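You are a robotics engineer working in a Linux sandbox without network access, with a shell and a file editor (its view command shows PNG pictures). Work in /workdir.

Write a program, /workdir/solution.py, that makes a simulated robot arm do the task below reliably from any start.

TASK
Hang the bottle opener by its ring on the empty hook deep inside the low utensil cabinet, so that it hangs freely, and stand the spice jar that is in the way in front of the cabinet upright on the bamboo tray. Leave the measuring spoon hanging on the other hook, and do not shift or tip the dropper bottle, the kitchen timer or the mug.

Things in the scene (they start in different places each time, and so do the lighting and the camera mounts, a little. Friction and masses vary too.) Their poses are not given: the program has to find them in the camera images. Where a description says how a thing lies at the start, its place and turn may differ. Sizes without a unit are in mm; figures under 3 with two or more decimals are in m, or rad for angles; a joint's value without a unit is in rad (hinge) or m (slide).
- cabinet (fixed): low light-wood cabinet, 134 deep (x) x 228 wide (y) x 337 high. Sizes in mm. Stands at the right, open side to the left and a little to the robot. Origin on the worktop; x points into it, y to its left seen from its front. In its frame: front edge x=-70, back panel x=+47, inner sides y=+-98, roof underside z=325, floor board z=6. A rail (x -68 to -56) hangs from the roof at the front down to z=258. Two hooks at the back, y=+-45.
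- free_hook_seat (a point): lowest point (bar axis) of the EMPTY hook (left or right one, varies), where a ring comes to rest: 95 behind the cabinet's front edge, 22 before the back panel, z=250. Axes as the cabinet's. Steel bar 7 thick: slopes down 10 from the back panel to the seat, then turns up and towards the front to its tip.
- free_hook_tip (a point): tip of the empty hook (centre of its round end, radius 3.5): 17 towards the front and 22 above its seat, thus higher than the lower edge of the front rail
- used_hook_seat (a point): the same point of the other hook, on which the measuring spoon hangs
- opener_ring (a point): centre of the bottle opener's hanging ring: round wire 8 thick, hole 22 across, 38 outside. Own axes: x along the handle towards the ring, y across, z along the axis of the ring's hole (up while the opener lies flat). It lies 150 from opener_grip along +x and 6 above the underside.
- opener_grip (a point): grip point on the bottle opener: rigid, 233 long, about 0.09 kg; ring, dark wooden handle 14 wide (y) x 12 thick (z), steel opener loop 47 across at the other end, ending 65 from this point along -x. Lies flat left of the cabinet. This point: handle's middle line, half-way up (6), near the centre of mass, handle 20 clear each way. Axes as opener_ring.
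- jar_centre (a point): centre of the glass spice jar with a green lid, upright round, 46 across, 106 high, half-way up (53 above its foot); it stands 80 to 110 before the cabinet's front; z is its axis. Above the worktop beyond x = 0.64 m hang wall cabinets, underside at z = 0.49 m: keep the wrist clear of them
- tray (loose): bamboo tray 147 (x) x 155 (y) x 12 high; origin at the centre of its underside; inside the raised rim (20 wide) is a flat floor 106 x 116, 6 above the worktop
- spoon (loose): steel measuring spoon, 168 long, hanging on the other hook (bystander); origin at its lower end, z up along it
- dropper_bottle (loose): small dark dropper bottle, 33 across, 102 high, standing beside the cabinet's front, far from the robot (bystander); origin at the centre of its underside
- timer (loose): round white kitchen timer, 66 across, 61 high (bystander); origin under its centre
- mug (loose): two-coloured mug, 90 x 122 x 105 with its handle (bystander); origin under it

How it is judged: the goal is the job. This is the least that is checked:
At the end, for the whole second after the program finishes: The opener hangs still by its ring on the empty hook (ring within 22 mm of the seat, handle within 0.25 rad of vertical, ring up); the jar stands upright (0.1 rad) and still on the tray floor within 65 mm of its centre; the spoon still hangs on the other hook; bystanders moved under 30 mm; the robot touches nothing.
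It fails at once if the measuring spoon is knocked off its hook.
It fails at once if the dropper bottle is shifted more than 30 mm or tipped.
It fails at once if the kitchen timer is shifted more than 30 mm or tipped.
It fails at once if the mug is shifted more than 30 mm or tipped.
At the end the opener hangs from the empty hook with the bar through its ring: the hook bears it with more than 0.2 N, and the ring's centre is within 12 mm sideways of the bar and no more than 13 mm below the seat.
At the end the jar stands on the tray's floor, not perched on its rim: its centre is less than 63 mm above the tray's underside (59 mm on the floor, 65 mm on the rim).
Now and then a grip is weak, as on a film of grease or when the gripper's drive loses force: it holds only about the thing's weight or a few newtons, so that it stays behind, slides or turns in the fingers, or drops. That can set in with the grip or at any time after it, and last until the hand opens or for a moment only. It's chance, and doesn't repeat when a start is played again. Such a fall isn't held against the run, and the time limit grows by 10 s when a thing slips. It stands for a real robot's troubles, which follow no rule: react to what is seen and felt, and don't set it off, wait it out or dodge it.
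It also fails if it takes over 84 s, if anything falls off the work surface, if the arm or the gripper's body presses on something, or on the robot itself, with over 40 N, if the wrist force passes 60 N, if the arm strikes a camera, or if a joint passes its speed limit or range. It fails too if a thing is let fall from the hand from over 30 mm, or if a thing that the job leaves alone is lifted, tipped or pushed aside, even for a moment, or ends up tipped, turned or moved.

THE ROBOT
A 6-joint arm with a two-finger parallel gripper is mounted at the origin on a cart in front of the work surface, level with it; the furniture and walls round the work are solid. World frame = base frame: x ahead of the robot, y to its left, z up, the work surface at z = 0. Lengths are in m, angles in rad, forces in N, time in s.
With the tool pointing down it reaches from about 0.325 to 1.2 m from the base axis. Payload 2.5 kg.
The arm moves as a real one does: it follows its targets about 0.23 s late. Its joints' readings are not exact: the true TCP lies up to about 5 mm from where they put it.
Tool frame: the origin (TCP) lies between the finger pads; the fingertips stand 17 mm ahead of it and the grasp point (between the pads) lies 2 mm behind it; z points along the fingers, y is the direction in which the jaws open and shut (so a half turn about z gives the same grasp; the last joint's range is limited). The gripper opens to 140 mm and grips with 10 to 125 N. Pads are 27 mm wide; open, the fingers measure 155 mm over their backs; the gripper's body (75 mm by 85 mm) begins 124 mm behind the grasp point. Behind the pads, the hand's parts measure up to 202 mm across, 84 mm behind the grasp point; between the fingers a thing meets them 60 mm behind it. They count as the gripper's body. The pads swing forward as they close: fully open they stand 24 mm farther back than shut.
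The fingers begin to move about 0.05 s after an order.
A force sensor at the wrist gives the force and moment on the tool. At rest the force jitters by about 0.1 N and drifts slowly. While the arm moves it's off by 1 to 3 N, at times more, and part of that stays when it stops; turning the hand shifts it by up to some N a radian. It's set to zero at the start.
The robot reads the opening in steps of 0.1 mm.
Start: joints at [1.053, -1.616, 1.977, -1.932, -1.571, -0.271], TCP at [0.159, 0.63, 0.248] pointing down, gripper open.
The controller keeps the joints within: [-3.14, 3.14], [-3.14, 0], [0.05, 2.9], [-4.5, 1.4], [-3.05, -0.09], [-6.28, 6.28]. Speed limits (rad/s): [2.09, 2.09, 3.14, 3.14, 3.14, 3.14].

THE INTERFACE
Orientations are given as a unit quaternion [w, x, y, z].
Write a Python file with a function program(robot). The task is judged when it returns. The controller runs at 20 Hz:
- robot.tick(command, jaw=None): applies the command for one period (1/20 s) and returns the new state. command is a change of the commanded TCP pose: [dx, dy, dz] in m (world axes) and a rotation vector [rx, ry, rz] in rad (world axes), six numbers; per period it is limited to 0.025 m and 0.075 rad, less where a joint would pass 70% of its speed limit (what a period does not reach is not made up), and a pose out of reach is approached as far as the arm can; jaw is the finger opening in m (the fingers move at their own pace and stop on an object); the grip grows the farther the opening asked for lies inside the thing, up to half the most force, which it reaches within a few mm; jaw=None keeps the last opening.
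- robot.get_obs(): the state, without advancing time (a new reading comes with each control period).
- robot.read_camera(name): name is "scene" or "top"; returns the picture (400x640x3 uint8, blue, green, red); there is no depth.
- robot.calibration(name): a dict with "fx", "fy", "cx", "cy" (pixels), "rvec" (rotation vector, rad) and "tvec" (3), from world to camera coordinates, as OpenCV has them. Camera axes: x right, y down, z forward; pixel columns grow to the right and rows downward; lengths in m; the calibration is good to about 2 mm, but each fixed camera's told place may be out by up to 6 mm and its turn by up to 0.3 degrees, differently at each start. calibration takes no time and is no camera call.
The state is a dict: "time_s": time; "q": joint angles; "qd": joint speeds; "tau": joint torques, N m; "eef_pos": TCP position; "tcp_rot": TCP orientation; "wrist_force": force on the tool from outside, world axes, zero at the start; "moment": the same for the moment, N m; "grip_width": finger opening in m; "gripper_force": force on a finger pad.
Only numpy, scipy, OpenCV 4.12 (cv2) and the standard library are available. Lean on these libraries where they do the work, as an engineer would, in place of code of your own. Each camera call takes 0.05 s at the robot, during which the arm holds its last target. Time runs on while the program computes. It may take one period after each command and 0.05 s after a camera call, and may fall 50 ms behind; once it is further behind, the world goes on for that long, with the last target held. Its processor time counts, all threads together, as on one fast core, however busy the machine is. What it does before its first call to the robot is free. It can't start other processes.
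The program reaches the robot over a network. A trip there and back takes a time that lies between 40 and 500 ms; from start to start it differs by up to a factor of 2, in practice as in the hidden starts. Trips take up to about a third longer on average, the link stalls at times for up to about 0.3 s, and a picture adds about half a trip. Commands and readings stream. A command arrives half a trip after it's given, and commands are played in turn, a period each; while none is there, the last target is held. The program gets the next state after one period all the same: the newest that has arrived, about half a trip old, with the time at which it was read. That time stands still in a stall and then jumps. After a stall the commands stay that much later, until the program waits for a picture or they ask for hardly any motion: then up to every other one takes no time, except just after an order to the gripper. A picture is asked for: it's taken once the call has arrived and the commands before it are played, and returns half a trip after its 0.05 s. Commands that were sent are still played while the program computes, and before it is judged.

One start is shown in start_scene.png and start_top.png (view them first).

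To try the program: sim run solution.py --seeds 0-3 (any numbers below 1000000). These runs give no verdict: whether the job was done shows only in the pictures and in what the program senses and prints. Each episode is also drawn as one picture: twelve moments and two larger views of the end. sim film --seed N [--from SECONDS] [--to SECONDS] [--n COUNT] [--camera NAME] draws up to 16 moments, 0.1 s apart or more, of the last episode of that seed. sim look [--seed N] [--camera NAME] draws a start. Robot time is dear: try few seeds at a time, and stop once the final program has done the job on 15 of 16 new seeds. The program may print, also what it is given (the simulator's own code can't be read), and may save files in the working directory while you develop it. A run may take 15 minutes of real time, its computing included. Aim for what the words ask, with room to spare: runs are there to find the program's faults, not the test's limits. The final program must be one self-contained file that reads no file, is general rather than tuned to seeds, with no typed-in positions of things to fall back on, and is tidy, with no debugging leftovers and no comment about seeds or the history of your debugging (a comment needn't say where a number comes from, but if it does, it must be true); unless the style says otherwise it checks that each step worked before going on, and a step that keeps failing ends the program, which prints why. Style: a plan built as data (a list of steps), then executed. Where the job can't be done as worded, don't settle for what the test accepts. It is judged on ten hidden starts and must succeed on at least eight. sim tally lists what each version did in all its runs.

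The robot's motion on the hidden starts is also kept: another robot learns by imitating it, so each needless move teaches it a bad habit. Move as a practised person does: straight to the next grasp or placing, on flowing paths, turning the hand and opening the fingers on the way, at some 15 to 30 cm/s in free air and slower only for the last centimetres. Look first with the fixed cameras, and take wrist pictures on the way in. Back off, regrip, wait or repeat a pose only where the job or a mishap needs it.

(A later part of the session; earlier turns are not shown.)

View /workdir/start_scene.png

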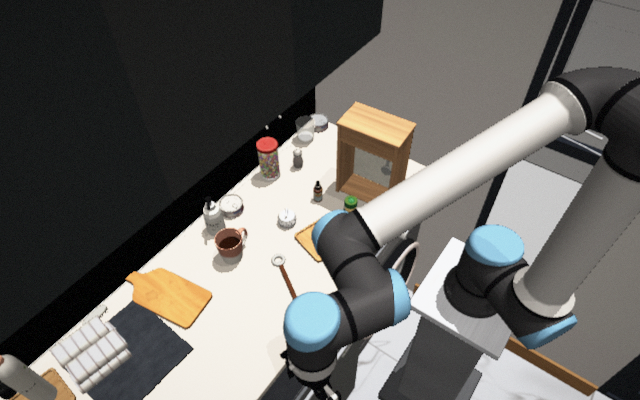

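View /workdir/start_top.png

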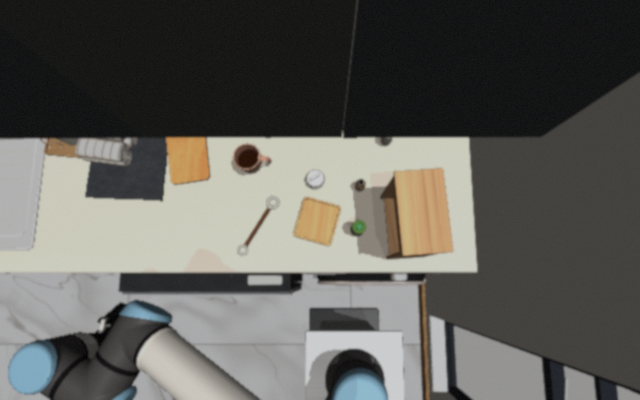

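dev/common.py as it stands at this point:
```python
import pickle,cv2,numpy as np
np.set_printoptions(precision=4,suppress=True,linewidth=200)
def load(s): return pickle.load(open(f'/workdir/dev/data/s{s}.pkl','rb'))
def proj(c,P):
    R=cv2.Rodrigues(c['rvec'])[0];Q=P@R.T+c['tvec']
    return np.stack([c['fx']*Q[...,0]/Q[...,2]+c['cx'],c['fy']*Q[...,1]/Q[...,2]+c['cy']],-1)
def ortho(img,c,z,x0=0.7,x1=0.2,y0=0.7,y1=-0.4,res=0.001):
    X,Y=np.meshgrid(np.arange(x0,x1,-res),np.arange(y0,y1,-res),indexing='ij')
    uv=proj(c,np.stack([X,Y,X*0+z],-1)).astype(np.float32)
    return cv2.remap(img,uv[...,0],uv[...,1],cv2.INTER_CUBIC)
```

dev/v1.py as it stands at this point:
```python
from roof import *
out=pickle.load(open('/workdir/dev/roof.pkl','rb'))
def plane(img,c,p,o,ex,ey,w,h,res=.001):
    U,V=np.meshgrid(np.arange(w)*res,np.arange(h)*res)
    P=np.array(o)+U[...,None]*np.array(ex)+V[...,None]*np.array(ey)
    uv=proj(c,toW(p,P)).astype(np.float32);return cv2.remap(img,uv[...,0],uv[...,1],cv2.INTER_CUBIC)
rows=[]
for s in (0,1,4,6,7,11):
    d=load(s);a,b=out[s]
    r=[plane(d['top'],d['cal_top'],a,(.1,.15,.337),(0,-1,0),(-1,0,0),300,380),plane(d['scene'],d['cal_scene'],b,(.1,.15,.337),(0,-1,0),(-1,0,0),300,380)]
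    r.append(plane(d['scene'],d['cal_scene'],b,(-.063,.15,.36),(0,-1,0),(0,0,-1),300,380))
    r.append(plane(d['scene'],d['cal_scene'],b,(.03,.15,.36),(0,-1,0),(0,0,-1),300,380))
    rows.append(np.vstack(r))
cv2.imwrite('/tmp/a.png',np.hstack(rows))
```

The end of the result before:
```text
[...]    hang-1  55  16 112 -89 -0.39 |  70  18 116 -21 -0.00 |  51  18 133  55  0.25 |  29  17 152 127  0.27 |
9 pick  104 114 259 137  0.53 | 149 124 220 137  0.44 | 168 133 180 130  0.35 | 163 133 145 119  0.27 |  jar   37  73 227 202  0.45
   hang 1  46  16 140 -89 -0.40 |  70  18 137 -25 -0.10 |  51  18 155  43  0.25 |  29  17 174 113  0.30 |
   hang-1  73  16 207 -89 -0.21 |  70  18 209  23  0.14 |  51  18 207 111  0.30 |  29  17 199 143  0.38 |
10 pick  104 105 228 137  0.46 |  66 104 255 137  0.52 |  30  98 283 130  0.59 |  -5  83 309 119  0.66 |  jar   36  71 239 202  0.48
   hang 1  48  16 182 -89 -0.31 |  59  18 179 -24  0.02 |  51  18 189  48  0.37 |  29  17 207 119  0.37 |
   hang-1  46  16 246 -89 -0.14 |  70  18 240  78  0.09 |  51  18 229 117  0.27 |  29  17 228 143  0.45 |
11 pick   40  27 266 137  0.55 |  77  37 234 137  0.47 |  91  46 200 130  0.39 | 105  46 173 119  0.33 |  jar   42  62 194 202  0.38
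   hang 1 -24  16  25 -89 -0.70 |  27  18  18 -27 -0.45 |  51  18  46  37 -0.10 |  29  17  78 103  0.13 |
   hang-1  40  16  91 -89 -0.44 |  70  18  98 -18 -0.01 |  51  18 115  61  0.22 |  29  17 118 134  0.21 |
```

```bash
cd /workdir/dev; sed -n '1,2p' tp.py > tp2.py; sed -n '/^W=/,/^    return .%4d/p' tp.py >> tp2.py; cat >> tp2.py <<'E'
def vis(p,ring,place):
    j,u,f,e=arm_balls(p[None]);c=np.concatenate([b.centres[0] for b in(u,f,e)]);r=np.concatenate([b.radii for b in(u,f,e)])
    d=place-ring;d/=np.linalg.norm(d);v=c-ring;t=np.maximum(v@d,0);return (np.linalg.norm(v-t[:,None]*d,axis=1)-r).min()*1e3
for s,w in W.items():
    cab=Frame(*w['cab'])
    for side in(1,-1):
      print('%2d %2d'%(s,side),end='')
      for e in (35,45,55,62,70):
        ring=cab.world([-.1,side*(.045-.02),.228]);p=hand(ring,cab.yaw+side*.26,np.radians(e),np.radians(28))
        print(ev(p[None],w,.014)[:4],'%4d%4d'%(vis(p,ring,w['cams']['top'][1]),vis(p,ring,w['cams']['scene'][1])),end=' |')
      print()
E
python3 tp2.py
```

```text
 0  1 100   55 -30 | 121   92 -40 | 124  108 -12 | 127  117  18 | 138  124  62 |
 0 -1  64   41 -14 |  59   35 -40 |  61   45 -36 |  74   57 -45 | 101   72 -42 |
 1  1 118   50 -17 | 134   92  -8 | 134  108   7 | 116  117  31 |  96  124  69 |
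 1 -1 118   53 -11 | 134   92 -29 | 119  109   2 |  98  117  39 |  75  124  70 |
 2  1 118   45 -37 | 134   90 -34 | 148  106 -25 | 152  115   9 | 156  123  54 |
 2 -1  82   56 -21 |  78   59 -32 |  80   69 -31 |  92   80 -25 | 115   95 -13 |
 3  1 118   41 -29 | 134   88 -22 | 126  106 -13 | 106  115  13 |  84  122  55 |
 3 -1 118   47 -22 | 134   90 -34 | 123  107  10 | 101  116  34 |  79  123  58 |
 4  1  77   37 -31 |  98   86 -38 | 120  104 -18 | 139  114   8 | 156  122  51 |
 4 -1  41   45 -16 |  35   49 -33 |  38   61 -37 |  54   74 -32 |  85   90 -20 |
 5  1  59   67  -3 |  74   76 -29 |  83   92   4 |  83  106  25 |  63  122  40 |
 5 -1  22   -7   4 |   9  -17 -17 |  10    5   0 |  31   24   2 |  66   45   1 |
 6  1 118   48  -9 | 134   91   0 | 148  108  19 | 152  116  41 | 156  123  75 |
 6 -1 118   56 -17 | 134   93 -39 | 148  109   2 | 152  117  30 | 155  124  69 |
 7  1  68   58 -13 |  74   59 -44 |  74   70 -23 |  72   82 -13 |  77   97  -2 |
 7 -1  31  -11  17 |  10  -36  11 |   6   -8  28 |  27   14  37 |  64   38  35 |
 8  1 118   43 -19 | 134   89 -10 | 148  106   3 | 152  115  27 | 156  123  66 |
 8 -1 118   45 -20 | 134   90 -26 | 148  107   6 | 152  116  42 | 156  123  75 |
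 9  1 118   47 -42 | 134   90 -36 | 148  107 -34 | 152  116   2 | 156  123  49 |
 9 -1 101   59 -14 |  98   61 -38 | 100   71 -33 | 110   82 -25 | 131   96 -11 |
10  1 103   57 -35 | 125   93 -33 | 132  109 -21 | 136  117  10 | 146  124  55 |
10 -1  67   47 -11 |  64   44 -40 |  67   54 -39 |  80   66 -41 | 106   81 -32 |
11  1 118   71   2 | 134   98  16 | 148  113  39 | 152  120  63 | 156  125  85 |
11 -1 118   73 -29 | 134   99 -35 | 148  113  -6 | 152  121  28 | 156  126  72 |
```

```bash
cd /workdir/dev; cat > p3_motion.py <<'E'
# ---------------------------------------------------------------- motion

FAST, STEADY, SLOW = 0.28, 0.15, 0.05
TURN_SPEED = 1.3


def trajectory(start, legs, blend=0.5):
    """Poses, one for each period, along straight legs (pose, speed) with rounded corners."""
    corners = np.array([start] + [pose for pose, _ in legs])
    poses = np.linspace(corners[:-1], corners[1:], 6, endpoint=False, axis=1).reshape(-1, 5)
    poses = np.vstack([poses, corners[-1]])
    change, swing = np.diff(poses, axis=0), np.diff(arm_joints(poses)[0], axis=0)
    seconds = np.max([np.linalg.norm(change[:, :3], axis=1) / np.repeat([s for _, s in legs], 6),
                      np.linalg.norm(change[:, 3:], axis=1) / TURN_SPEED,
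                      (abs(swing) / (0.55 * JOINT_SPEED)).max(axis=1)], axis=0)
    clock = np.r_[0, np.cumsum(seconds)]
    window = 2 * round(blend / PERIOD / 4) + 1
    times = np.arange(-window, np.ceil(clock[-1] / PERIOD) + window) * PERIOD
    poses = np.stack([np.interp(times, clock, column) for column in poses.T], axis=1)
    for _ in range(2):
        poses = uniform_filter1d(poses, window, axis=0, mode="nearest")
    return poses[2:]


E
cat > rec.py <<'E'


import pickle as _pickle, time as _time, traceback as _tb
class _Rec:
    def __init__(s,r): s.r=r;s.log=[];s.pics=[];s.notes=[];s.cpu=_time.process_time()
    def tick(s,c,jaw=None):
        cpu=_time.process_time()-s.cpu
        o=s.r.tick(c,jaw);s.log.append((np.array(c),jaw,o,cpu));s.cpu=_time.process_time();return o
    def get_obs(s): return s.r.get_obs()
    def calibration(s,n): return s.r.calibration(n)
    def read_camera(s,n):
        i=s.r.read_camera(n);s.pics.append((n,len(s.log),i,s.r.get_obs()));return i
_program=program
NOTES={}
def program(robot):
    r=_Rec(robot);name='/workdir/dev/logs/%d.pkl'%(_time.time_ns()//1000%10**10);o0=robot.get_obs()
    try: _program(r)
    except Exception: print(_tb.format_exc())
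    finally:
        _pickle.dump(dict(log=r.log,pics=r.pics,obs=o0,notes=NOTES,**{'cal_'+n:robot.calibration(n) for n in('top','scene')}),open(name,'wb'));print('LOG',name)
E
cat > e1.py <<'E'
class Arm:
    def __init__(s,robot):
        s.robot=robot;s.obs=o=robot.get_obs();R=Rotation.from_quat(o['tcp_rot'],scalar_first=True).as_matrix()
        s.pose=np.r_[o['eef_pos'],np.arctan2(R[1,0],R[0,0]),0]
    def send(s,p,jaw=None):
        s.obs=s.robot.tick(np.r_[p[:3]-s.pose[:3],(hand_rotation(p)*hand_rotation(s.pose).inv()).as_rotvec()],jaw);s.pose=np.array(p)
    def go(s,legs,jaw=None):
        for p in trajectory(s.pose,legs): s.send(p,jaw)
    def wait(s,t,jaw=None):
        for _ in range(round(t/PERIOD)): s.send(s.pose,jaw)
    def note(s,t): print(t,len(s.robot.log),s.obs['time_s'],(s.obs['eef_pos']-s.pose[:3]).round(4),s.obs['wrist_force'].round(2),s.obs['moment'].round(3),s.obs['grip_width'],round(s.obs['gripper_force'],1))
    def touch(s,depth,lim):
        f0=s.obs['wrist_force'][2]
        for _ in range(round(depth/.0002)):
            s.send(s.pose-[0,0,.0002,0,0])
            if s.obs['wrist_force'][2]-f0>lim:break
def hand(ring,h,e,al):
    p=np.r_[0,0,0,h,e-al];x,y,z=hand_axes(p);zt=.003+.017*np.cos(al)+.0135*np.sin(al)
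    x0,_,z0=hand_axes(np.r_[0,0,0,0,-al]);v=np.array([.142,0,.006-zt])
    p[:3]=ring-(v@x0)*x-(v@z0)*z;return p
def program(robot):
    a=Arm(robot)
    cams={n:Camera.told(robot.calibration(n)) for n in('top','scene')}
    ims={n:robot.read_camera(n) for n in cams}
    pics={n:Picture(ims[n],worktop_colour(cams[n],ims[n])) for n in cams}
    cab,cams=find_cabinet(cams,pics);c,p=cams['top'],pics['top']
    side=find_free_side(cams['scene'],pics['scene'],cab);lid=find_lid(c,p);tray=find_tray(c,p,cab);op=find_opener(c,p,cab)
    up=np.r_[0,0,1.,0,0];h=cab.yaw+np.pi
    J=np.r_[lid[:2],.09,h,0]
    a.go([(J+.08*up,FAST),(J+.02*up,STEADY),(J,SLOW)],.085);a.wait(.8);a.note('at jar')
    for j in(.045,.043,.041,.039):a.wait(.9 if j==.045 else .5,j);a.note('jaw %.3f'%j)
    a.go([(J+.04*up,STEADY)]);a.wait(.8);a.note('lifted');robot.read_camera('scene');robot.read_camera('top')
    T=np.r_[tray[:2],.096,h,0]
    a.go([(T+.034*up,FAST),(T+.005*up,STEADY)]);a.wait(.8);a.note('over tray')
    a.touch(.012,4);a.wait(.8);a.note('touch');a.wait(.8,.085);a.note('released')
    al=np.radians(30);k=np.round((h-op.yaw)/np.pi);hh=op.yaw+k*np.pi;flip=k%2
    def fl(P): P=P.copy();P[3]+=k*np.pi;P[4]*=(-1 if flip else 1);return P
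    G=fl(hand(op.world([.15,0,.006]),op.yaw,0,al))
    a.go([(T+.08*up,STEADY),(G+.14*up,FAST),(G+.03*up,STEADY),(G+.004*up,SLOW)],.06);a.wait(.8,.035);a.note('over opener')
    robot.read_camera('scene');robot.read_camera('top')
    a.touch(.014,4);a.wait(.8);a.note('touch');print('depth',a.pose[2]-G[2])
    a.go([(a.pose+.004*up,SLOW)]);a.wait(.6);a.note('up')
    for j in(.013,.011,.009,.007):a.wait(.9 if j==.013 else .5,j);a.note('jaw %.3f'%j)
    hd=op.yaw+wrap(cab.yaw-op.yaw)
    L=fl(hand(cab.world([-.11,side*.03,.27]),hd+.15,np.radians(72),al))
    M=(a.pose+L)/2;M[2]=.2
    a.go([(a.pose+.07*up,STEADY),(M,FAST),(L,FAST)]);a.wait(.9);a.note('look');robot.read_camera('scene');robot.read_camera('top')
    L=fl(hand(cab.world([-.11,side*.03,.228]),hd+side*.26,np.radians(68),al))
    a.go([(L,FAST)]);a.wait(.9);a.note('look');robot.read_camera('scene');robot.read_camera('top')
    NOTES.update(cab=(cab.x,cab.y,cab.yaw),cams={n:(k.rotation,k.place) for n,k in cams.items()})
E
mkdir -p logs; cat p0_head.py p1_vision.py p2_model.py p3_motion.py e1.py rec.py > exp1.py; cd ..; time sim run dev/exp1.py --seeds 0 --film
```

```text
seed 0: ran (33.73 s, 0.22 s of it while the program computed)
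  peaks (forces smoothed over 0.04 s; joint_speed as a share of its limit): {'wrist_N': 39.99, 'joint_speed': 0.4}
  printed:
    at jar 94 5.2167 [0. 0. 0.] [-0.91  0.04  0.06] [ 0.018  0.045 -0.002] 0.085034 0.0
    jaw 0.045 112 6.1083 [0.     0.     0.0001] [-0.87  0.1   0.67] [ 0.04   0.057 -0.002] 0.045018 1.4
    jaw 0.043 122 6.6083 [ 0.0002 -0.0001  0.0002] [-1.03  0.59  3.04] [ 0.084  0.211 -0.002] 0.04392 23.6
    jaw 0.041 132 7.1167 [ 0.0003 -0.0001  0.0004] [-1.62  0.57  5.86] [ 0.131  0.441 -0.007] 0.042822 48.4
    jaw 0.039 142 7.6167 [ 0.0004 -0.0002  0.0005] [-1.24  0.46  6.66] [ 0.103  0.292 -0.009] 0.042212 61.6
    lifted 172 9.1083 [-0.0001  0.     -0.0001] [-0.94 -0.01 -1.36] [0.016 0.047 0.001] 0.042212 61.7
    over tray 239 12.8 [-0.0001 -0.     -0.0001] [-0.63  0.33 -1.03] [0.014 0.028 0.002] 0.042212 61.7
    touch 281 14.9083 [0.0008 0.0006 0.0013] [-3.69 -1.41 16.91] [-0.665  1.191 -0.003] 0.042212 63.3
    released 297 15.7083 [-0.  0.  0.] [-0.85  0.1   0.22] [ 0.006  0.038 -0.003] 0.085034 0.0
    over opener 371 19.4083 [-0.  0.  0.] [-0.64 -0.03  0.98] [-1.149 -0.148  0.015] 0.035013999999999997 0.0
    touch 439 23.1583 [0.0004 0.0002 0.0009] [-15.63 -10.91  36.41] [1.221 5.704 2.846] 0.035013999999999997 17.7
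    depth -0.006399999999999847
    up 461 24.0583 [ 0.      0.     -0.0001] [-0.71  0.04  0.47] [-1.147 -0.151  0.007] 0.035013999999999997 0.0
    jaw 0.013 479 25.1667 [0.     0.     0.0001] [-0.62  0.11  1.29] [-1.011 -0.132  0.006] 0.013297999999999999 9.1
    jaw 0.011 489 25.6667 [0.0001 0.0001 0.0001] [-1.   -0.41  3.3 ] [-0.832  0.069  0.103] 0.012078 27.2
    jaw 0.009 499 26.1583 [0.0002 0.0001 0.0002] [-1.45 -0.7   4.76] [-0.648  0.203  0.148] 0.010735999999999999 45.2
    jaw 0.007 509 26.6667 [0.0003 0.0001 0.0003] [-1.5  -0.85  6.06] [-0.49   0.285  0.183] 0.009516 61.1
    look 573 29.8667 [-0.      0.0002 -0.0001] [-0.8  -0.18 -2.  ] [ 1.74   0.6   -0.023] 0.009516 61.1
    look 606 32.0167 [-0.0001  0.     -0.0001] [-0.31 -0.29 -1.54] [ 1.668 -0.15  -0.003] 0.009516 61.1
    LOG /workdir/dev/logs/6603677537.pkl
seed 0 drawn, picture: /workdir/pics/film_13_0.png
1 run

real	0m59.928s
user	0m0.043s
sys	0m0.004s
```

View /workdir/pics/film_13_0.png

```bash
cd /workdir/dev; cat > plot.py <<'E'
from common import *
def plot(series,t,path,W=1800,H=150):
    im=np.full((H*len(series),W,3),255,np.uint8)
    for i,(name,y) in enumerate(series):
        y=np.array(y,float).reshape(len(t),-1);lo,hi=y.min(),y.max()+1e-9
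        X=(t-t[0])/(t[-1]-t[0])*(W-70)+60
        for s in range(int(t[0])+1,int(t[-1])+1):
            x=int((s-t[0])/(t[-1]-t[0])*(W-70)+60);cv2.line(im,(x,i*H),(x,i*H+H),(230,230,230));cv2.putText(im,str(s),(x,i*H+H-2),0,.35,(0,0,0))
        for k in range(y.shape[1]):
            cv2.polylines(im,[np.int32(np.c_[X,i*H+H-12-(y[:,k]-lo)/(hi-lo)*(H-24)])],False,[(0,0,220),(0,160,0),(220,0,0)][k%3],1,cv2.LINE_AA)
        cv2.putText(im,'%s  %.3f..%.3f'%(name,lo,hi),(2,i*H+12),0,.45,(0,0,0));cv2.line(im,(0,i*H),(W,i*H),(0,0,0))
    cv2.imwrite(path,im)
def L(f):
    d=pickle.load(open(f,'rb'));g=lambda k:np.array([l[2][k] for l in d['log']]);return d,g
if __name__=='__main__':
    import sys
    d,g=L(sys.argv[1]);t=g('time_s');m=(t>=float(sys.argv[2]))&(t<=float(sys.argv[3])) if len(sys.argv)>2 else t>-1
    v=np.array([l[0] for l in d['log']])*20
    plot([('pos',g('eef_pos')[m]),('cmd v',v[m,:3]),('cmd w',v[m,3:]),('F',g('wrist_force')[m]),('Fclip',np.clip(g('wrist_force'),-4,4)[m]),('M',g('moment')[m]),('w',g('grip_width')[m]),('gf',g('gripper_force')[m])],t[m],'/tmp/p.png')
E
python3 plot.py logs/6603677537.pkl; python3 -c "
from plot import *
d,g=L('logs/6603677537.pkl')
cmd=d['obs']['eef_pos']+np.cumsum([l[0][:3] for l in d['log']],0)
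for i in list(range(0,30,2))+list(range(66,100,2))+list(range(254,285))+list(range(410,440)):print(i,g('time_s')[i].round(2),(cmd[i]*1e3).round(1),(g('eef_pos')[i]*1e3).round(1),g('wrist_force')[i].round(1),g('grip_width')[i].round(4),g('gripper_force')[i].round(1))
ims=[cv2.resize(p[2][90:330,200:480],None,fx=2,fy=2,interpolation=cv2.INTER_CUBIC) for p in d['pics'][2:6]]
ims2=[cv2.resize(p[2][130:250,300:440],None,fx=4,fy=4,interpolation=cv2.INTER_CUBIC) for p in d['pics'][6:]]
cv2.imwrite('/tmp/a.png',np.vstack([np.hstack(ims),np.hstack(ims2)]))
"
```

View /tmp/p.png

View /tmp/a.png

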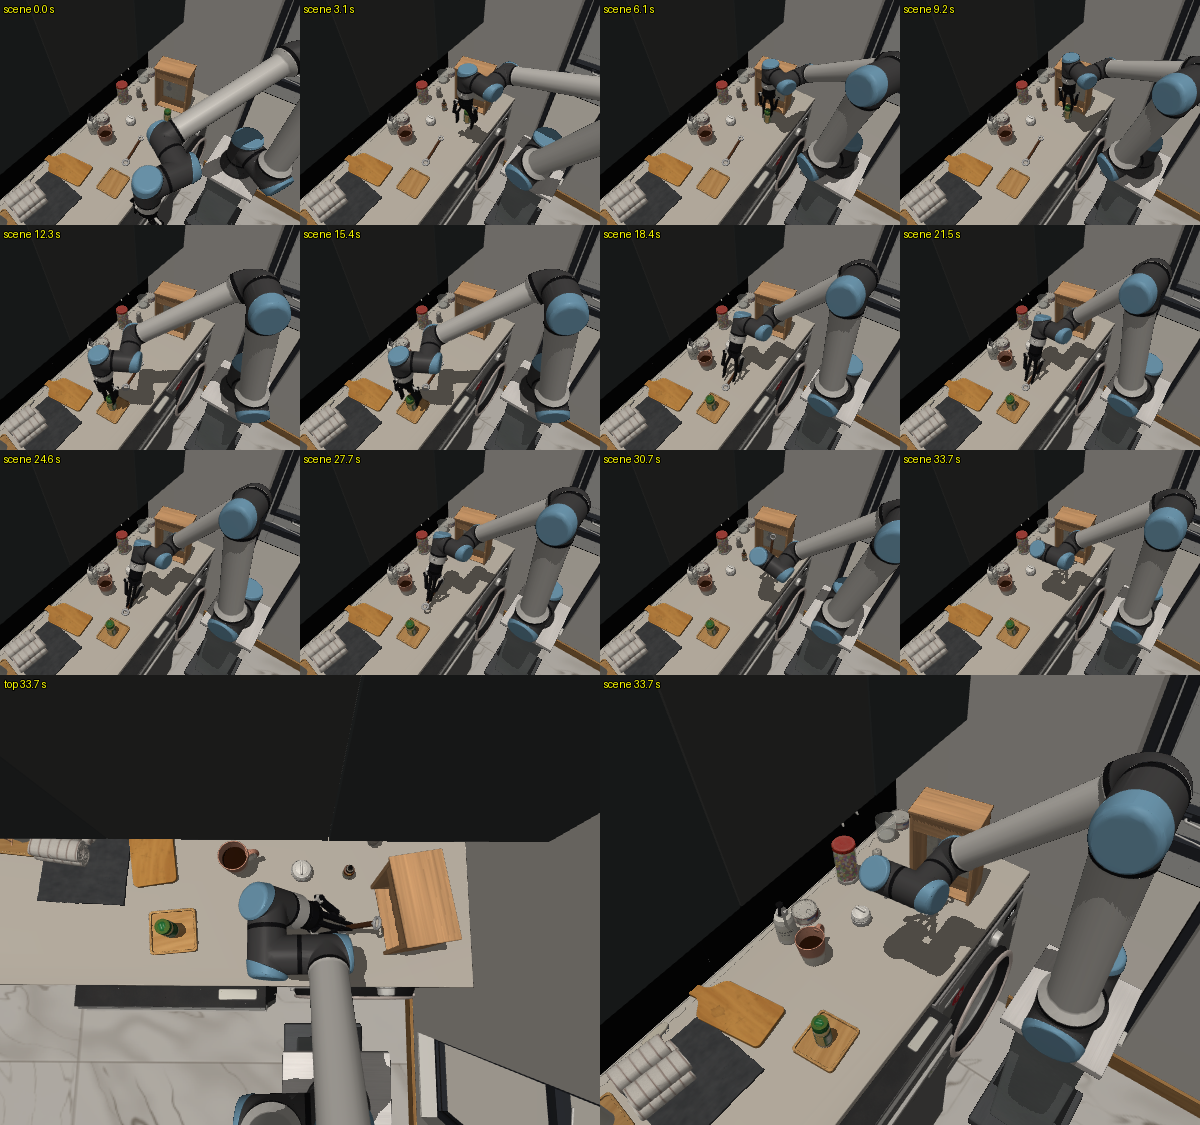

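```text
0 0.56 [159.1 629.8 248.1] [158.8 630.3 248.2] [-0.2 -0.  -0. ] 0.1401 0.0
2 0.66 [161.3 625.3 247.6] [158.8 630.3 248.2] [-0.1  0.2 -0.2] 0.1376 0.0
4 0.72 [167.7 612.9 246.2] [158.9 630.2 248.2] [-0.2  0.2 -0.4] 0.124 0.0
6 0.86 [178.  592.6 243.8] [159.9 628.2 248. ] [-0.1  0.1 -0.2] 0.0884 0.0
8 0.96 [190.4 568.3 240.9] [163.  622.3 247.3] [-1.3  0.8 -0.2] 0.085 0.0
10 1.07 [203.  543.4 238. ] [169.9 609.2 245.9] [-0.9  2.4  0. ] 0.085 0.0
12 1.15 [215.7 518.6 235.1] [177.6 594.6 244.3] [ 0.1  0.9 -0.1] 0.085 0.0
14 1.27 [228.3 493.8 232.2] [190.6 570.  241.6] [-0.9  0.8 -0.2] 0.085 0.0
16 1.37 [241.  469.  229.3] [202.7 546.8 239. ] [-0.5  2.3 -0.9] 0.085 0.0
18 1.47 [253.6 444.2 226.4] [215.2 522.7 236.2] [-0.1  0.2 -0.4] 0.085 0.0
20 1.56 [266.2 419.4 223.5] [226.7 500.2 233.6] [-1.2  0.9  0.3] 0.085 0.0
22 1.67 [278.9 394.5 220.6] [240.4 473.5 230.5] [ 0.4 -0.4  0.1] 0.085 0.0
24 1.77 [291.5 369.7 217.7] [253.1 448.7 227.5] [-0.7  2.  -0.9] 0.085 0.0
26 1.87 [304.1 344.9 214.7] [265.7 424.  224.6] [ 0.3  0.  -0. ] 0.085 0.0
28 1.97 [316.8 320.1 211.8] [278.4 399.2 221.6] [ 0.7 -0.7 -0.4] 0.085 0.0
66 3.86 [498.6 -36.8 108.6] [496.1 -30.5 147.1] [-0.3 -0.4  0.1] 0.085 0.0
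68 3.97 [498.6 -36.8 102.1] [497.6 -34.1 133.4] [-0.9 -0.2 -0.7] 0.085 0.0
70 4.07 [498.6 -36.8  97.1] [498.3 -35.7 122. ] [-0.6 -0.4  0.7] 0.085 0.0
72 4.17 [498.6 -36.8  93.2] [498.5 -36.3 112.5] [-0.9 -0.7 -0.4] 0.085 0.0
74 4.27 [498.6 -36.8  90.9] [498.5 -36.6 105.1] [-0.5 -0.4 -0.1] 0.085 0.0
76 4.37 [498.6 -36.8  90.1] [498.5 -36.7  99.4] [-1.3  0.2 -0.7] 0.085 0.0
78 4.47 [498.6 -36.8  90. ] [498.5 -36.8  95.3] [-0.7  0.5 -0.6] 0.085 0.0
80 4.57 [498.6 -36.8  90. ] [498.5 -36.8  92.7] [-0.5  0.2 -0.4] 0.085 0.0
82 4.66 [498.6 -36.8  90. ] [498.5 -36.8  91.3] [-0.8 -0.1 -0.2] 0.085 0.0
84 4.77 [498.6 -36.8  90. ] [498.5 -36.8  90.6] [-1.  -0.1 -0.1] 0.085 0.0
86 4.87 [498.6 -36.8  90. ] [498.6 -36.8  90.3] [-0.9  0.   0. ] 0.085 0.0
88 4.96 [498.6 -36.8  90. ] [498.6 -36.8  90.1] [-0.9  0.2 -0.1] 0.085 0.0
90 5.05 [498.6 -36.8  90. ] [498.6 -36.8  90.1] [-1.   0.1 -0.1] 0.085 0.0
92 5.16 [498.6 -36.8  90. ] [498.6 -36.8  90.1] [-1.1  0.  -0.2] 0.085 0.0
94 5.26 [498.6 -36.8  90. ] [498.6 -36.8  90. ] [-0.9  0.1  0. ] 0.085 0.0
96 5.37 [498.6 -36.8  90. ] [498.6 -36.8  90. ] [-0.7  0.1 -0. ] 0.0841 0.0
98 5.46 [498.6 -36.8  90. ] [498.6 -36.8  90. ] [-1.  -0.1 -0.2] 0.0627 0.0
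254 13.6 [504.  504.   97.8] [503.9 504.   99.1] [-1.   0.1 -1.2] 0.0422 61.7
255 13.64 [504.  504.   97.6] [503.9 504.   98.9] [-0.9 -0.1 -1.3] 0.0422 61.7
256 13.71 [504.  504.   97.4] [503.9 504.   98.6] [-0.9 -0.1 -1.1] 0.0422 61.7
257 13.76 [504.  504.   97.2] [503.9 504.   98.4] [-0.7  0.  -1.2] 0.0422 61.7
258 13.81 [504. 504.  97.] [503.9 504.   98.2] [-1.   0.  -1.1] 0.0422 61.7
259 13.83 [504.  504.   96.8] [503.9 504.   98.1] [-1.  -0.1 -1.2] 0.0422 61.7
260 13.91 [504.  504.   96.6] [503.9 504.   97.8] [-0.9  0.1 -0.9] 0.0422 61.7
261 13.96 [504.  504.   96.4] [503.9 504.   97.6] [-1.3  0.1 -0.7] 0.0422 61.7
262 14.01 [504.  504.   96.2] [503.9 504.   97.4] [-1.5  0.5  1.7] 0.0422 61.8
263 14.06 [504. 504.  96.] [504.  504.   97.4] [-1.5  0.6  2.9] 0.0422 61.9
264 14.11 [504.  504.   95.8] [504.1 504.1  97.3] [-1.8  0.4  5. ] 0.0422 62.0
265 14.15 [504.  504.   95.8] [504.2 504.2  97.3] [-2.1  0.5  6.5] 0.0422 62.2
266 14.21 [504.  504.   95.8] [504.3 504.3  97.2] [-2.3 -0.1  9.1] 0.0422 62.4
267 14.24 [504.  504.   95.8] [504.4 504.3  97.2] [-2.6 -0.3 10.5] 0.0422 62.6
268 14.31 [504.  504.   95.8] [504.6 504.4  97.2] [-2.9 -0.6 13. ] 0.0422 62.9
269 14.36 [504.  504.   95.8] [504.6 504.4  97.1] [-3.2 -1.  14.2] 0.0422 63.0
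270 14.41 [504.  504.   95.8] [504.7 504.5  97.2] [-3.2 -1.1 15.2] 0.0422 63.1
271 14.46 [504.  504.   95.8] [504.8 504.5  97.1] [-3.3 -1.3 15.7] 0.0422 63.2
272 14.5 [504.  504.   95.8] [504.8 504.5  97.1] [-3.4 -1.1 16.1] 0.0422 63.2
273 14.56 [504.  504.   95.8] [504.8 504.5  97.1] [-3.4 -1.5 16.4] 0.0422 63.2
274 14.6 [504.  504.   95.8] [504.8 504.5  97.1] [-3.4 -1.2 16.6] 0.0422 63.2
275 14.66 [504.  504.   95.8] [504.8 504.5  97.1] [-3.6 -1.4 16.6] 0.0422 63.3
276 14.71 [504.  504.   95.8] [504.8 504.6  97.1] [-3.4 -1.4 16.7] 0.0422 63.3
277 14.73 [504.  504.   95.8] [504.8 504.6  97.1] [-3.4 -1.4 16.8] 0.0422 63.3
278 14.8 [504.  504.   95.8] [504.8 504.5  97.1] [-3.6 -1.5 16.8] 0.0422 63.3
279 14.86 [504.  504.   95.8] [504.8 504.6  97.1] [-3.7 -1.5 16.9] 0.0422 63.3
280 14.91 [504.  504.   95.8] [504.8 504.6  97.1] [-3.7 -1.4 16.9] 0.0422 63.3
281 14.96 [504.  504.   95.8] [504.8 504.5  97.1] [-3.7 -1.4 17. ] 0.0422 63.3
282 15.01 [504.  504.   95.8] [504.8 504.6  97.1] [-3.8 -1.5 17. ] 0.0422 63.3
283 15.05 [504.  504.   95.8] [504.8 504.5  97.1] [-3.6 -1.5 17.1] 0.0422 63.3
284 15.1 [504.  504.   95.8] [504.5 504.4  96.6] [-1.1  0.5  0.1] 0.0501 0.0
410 21.77 [535.1 314.2  20.5] [535.1 314.2  21.8] [-0.5  0.5  1.1] 0.035 0.0
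411 21.82 [535.1 314.2  20.3] [535.1 314.2  21.6] [-0.4  0.3  1. ] 0.035 0.0
412 21.87 [535.1 314.2  20.1] [535.1 314.2  21.4] [-0.5  0.2  1.3] 0.035 0.0
413 21.92 [535.1 314.2  19.9] [535.1 314.2  21.2] [-0.7  0.2  1.4] 0.035 0.0
414 21.97 [535.1 314.2  19.7] [535.1 314.2  21. ] [-0.7  0.2  1.1] 0.035 0.0
415 22.02 [535.1 314.2  19.5] [535.1 314.2  20.8] [-0.6  0.2  1. ] 0.035 0.0
416 22.06 [535.1 314.2  19.3] [535.1 314.2  20.6] [-0.7  0.2  1.1] 0.035 0.0
417 22.12 [535.1 314.2  19.1] [535.1 314.2  20.4] [-0.6  0.   1. ] 0.035 0.0
418 22.15 [535.1 314.2  18.9] [535.1 314.2  20.2] [-0.8  0.2  0.8] 0.035 0.0
419 22.15 [535.1 314.2  18.7] [535.1 314.2  20.2] [-0.8  0.2  0.8] 0.035 0.0
420 22.15 [535.1 314.2  18.5] [535.1 314.2  20.2] [-0.8  0.2  0.8] 0.035 0.0
421 22.15 [535.1 314.2  18.3] [535.1 314.2  20.2] [-0.8  0.2  0.8] 0.035 0.0
422 22.37 [535.1 314.2  18.1] [535.2 314.3  19.5] [-2.9 -1.1  8. ] 0.035 3.5
423 22.4 [535.1 314.2  18.1] [535.2 314.3  19.5] [-3.8 -1.9  9.7] 0.035 4.4
424 22.47 [535.1 314.2  18.1] [535.3 314.3  19.4] [-5.1 -2.8 12.5] 0.035 5.8
425 22.51 [535.1 314.2  18.1] [535.3 314.3  19.3] [-5.8 -3.4 14.6] 0.035 6.7
426 22.54 [535.1 314.2  18.1] [535.3 314.3  19.3] [-6.5 -4.2 16.3] 0.035 7.7
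427 22.61 [535.1 314.2  18.1] [535.4 314.3  19.2] [-8.7 -5.6 20.9] 0.035 9.9
428 22.67 [535.1 314.2  18.1] [535.4 314.3  19.1] [-10.6  -7.3  25.5] 0.035 12.2
429 22.72 [535.1 314.2  18.1] [535.5 314.3  19.1] [-11.9  -8.4  28.8] 0.035 13.9
430 22.76 [535.1 314.2  18.1] [535.5 314.3  19.1] [-13.1  -9.   30.9] 0.035 14.9
431 22.82 [535.1 314.2  18.1] [535.5 314.3  19. ] [-13.7  -9.5  32.7] 0.035 16.0
432 22.87 [535.1 314.2  18.1] [535.6 314.3  19. ] [-14.2 -10.   34.1] 0.035 16.6
433 22.92 [535.1 314.2  18.1] [535.6 314.3  19. ] [-14.8 -10.4  34.9] 0.035 17.0
434 22.97 [535.1 314.2  18.1] [535.6 314.3  19. ] [-15.1 -10.7  35.3] 0.035 17.2
435 23.02 [535.1 314.2  18.1] [535.5 314.4  19. ] [-15.3 -10.7  35.9] 0.035 17.4
436 23.07 [535.1 314.2  18.1] [535.6 314.4  19. ] [-15.5 -10.9  36. ] 0.035 17.5
437 23.11 [535.1 314.2  18.1] [535.6 314.3  19. ] [-15.4 -10.9  36.2] 0.035 17.6
438 23.16 [535.1 314.2  18.1] [535.6 314.4  19. ] [-15.6 -10.9  36.4] 0.035 17.7
439 23.21 [535.1 314.2  18.2] [535.6 314.3  19. ] [-15.5 -10.9  36.3] 0.035 17.7
```

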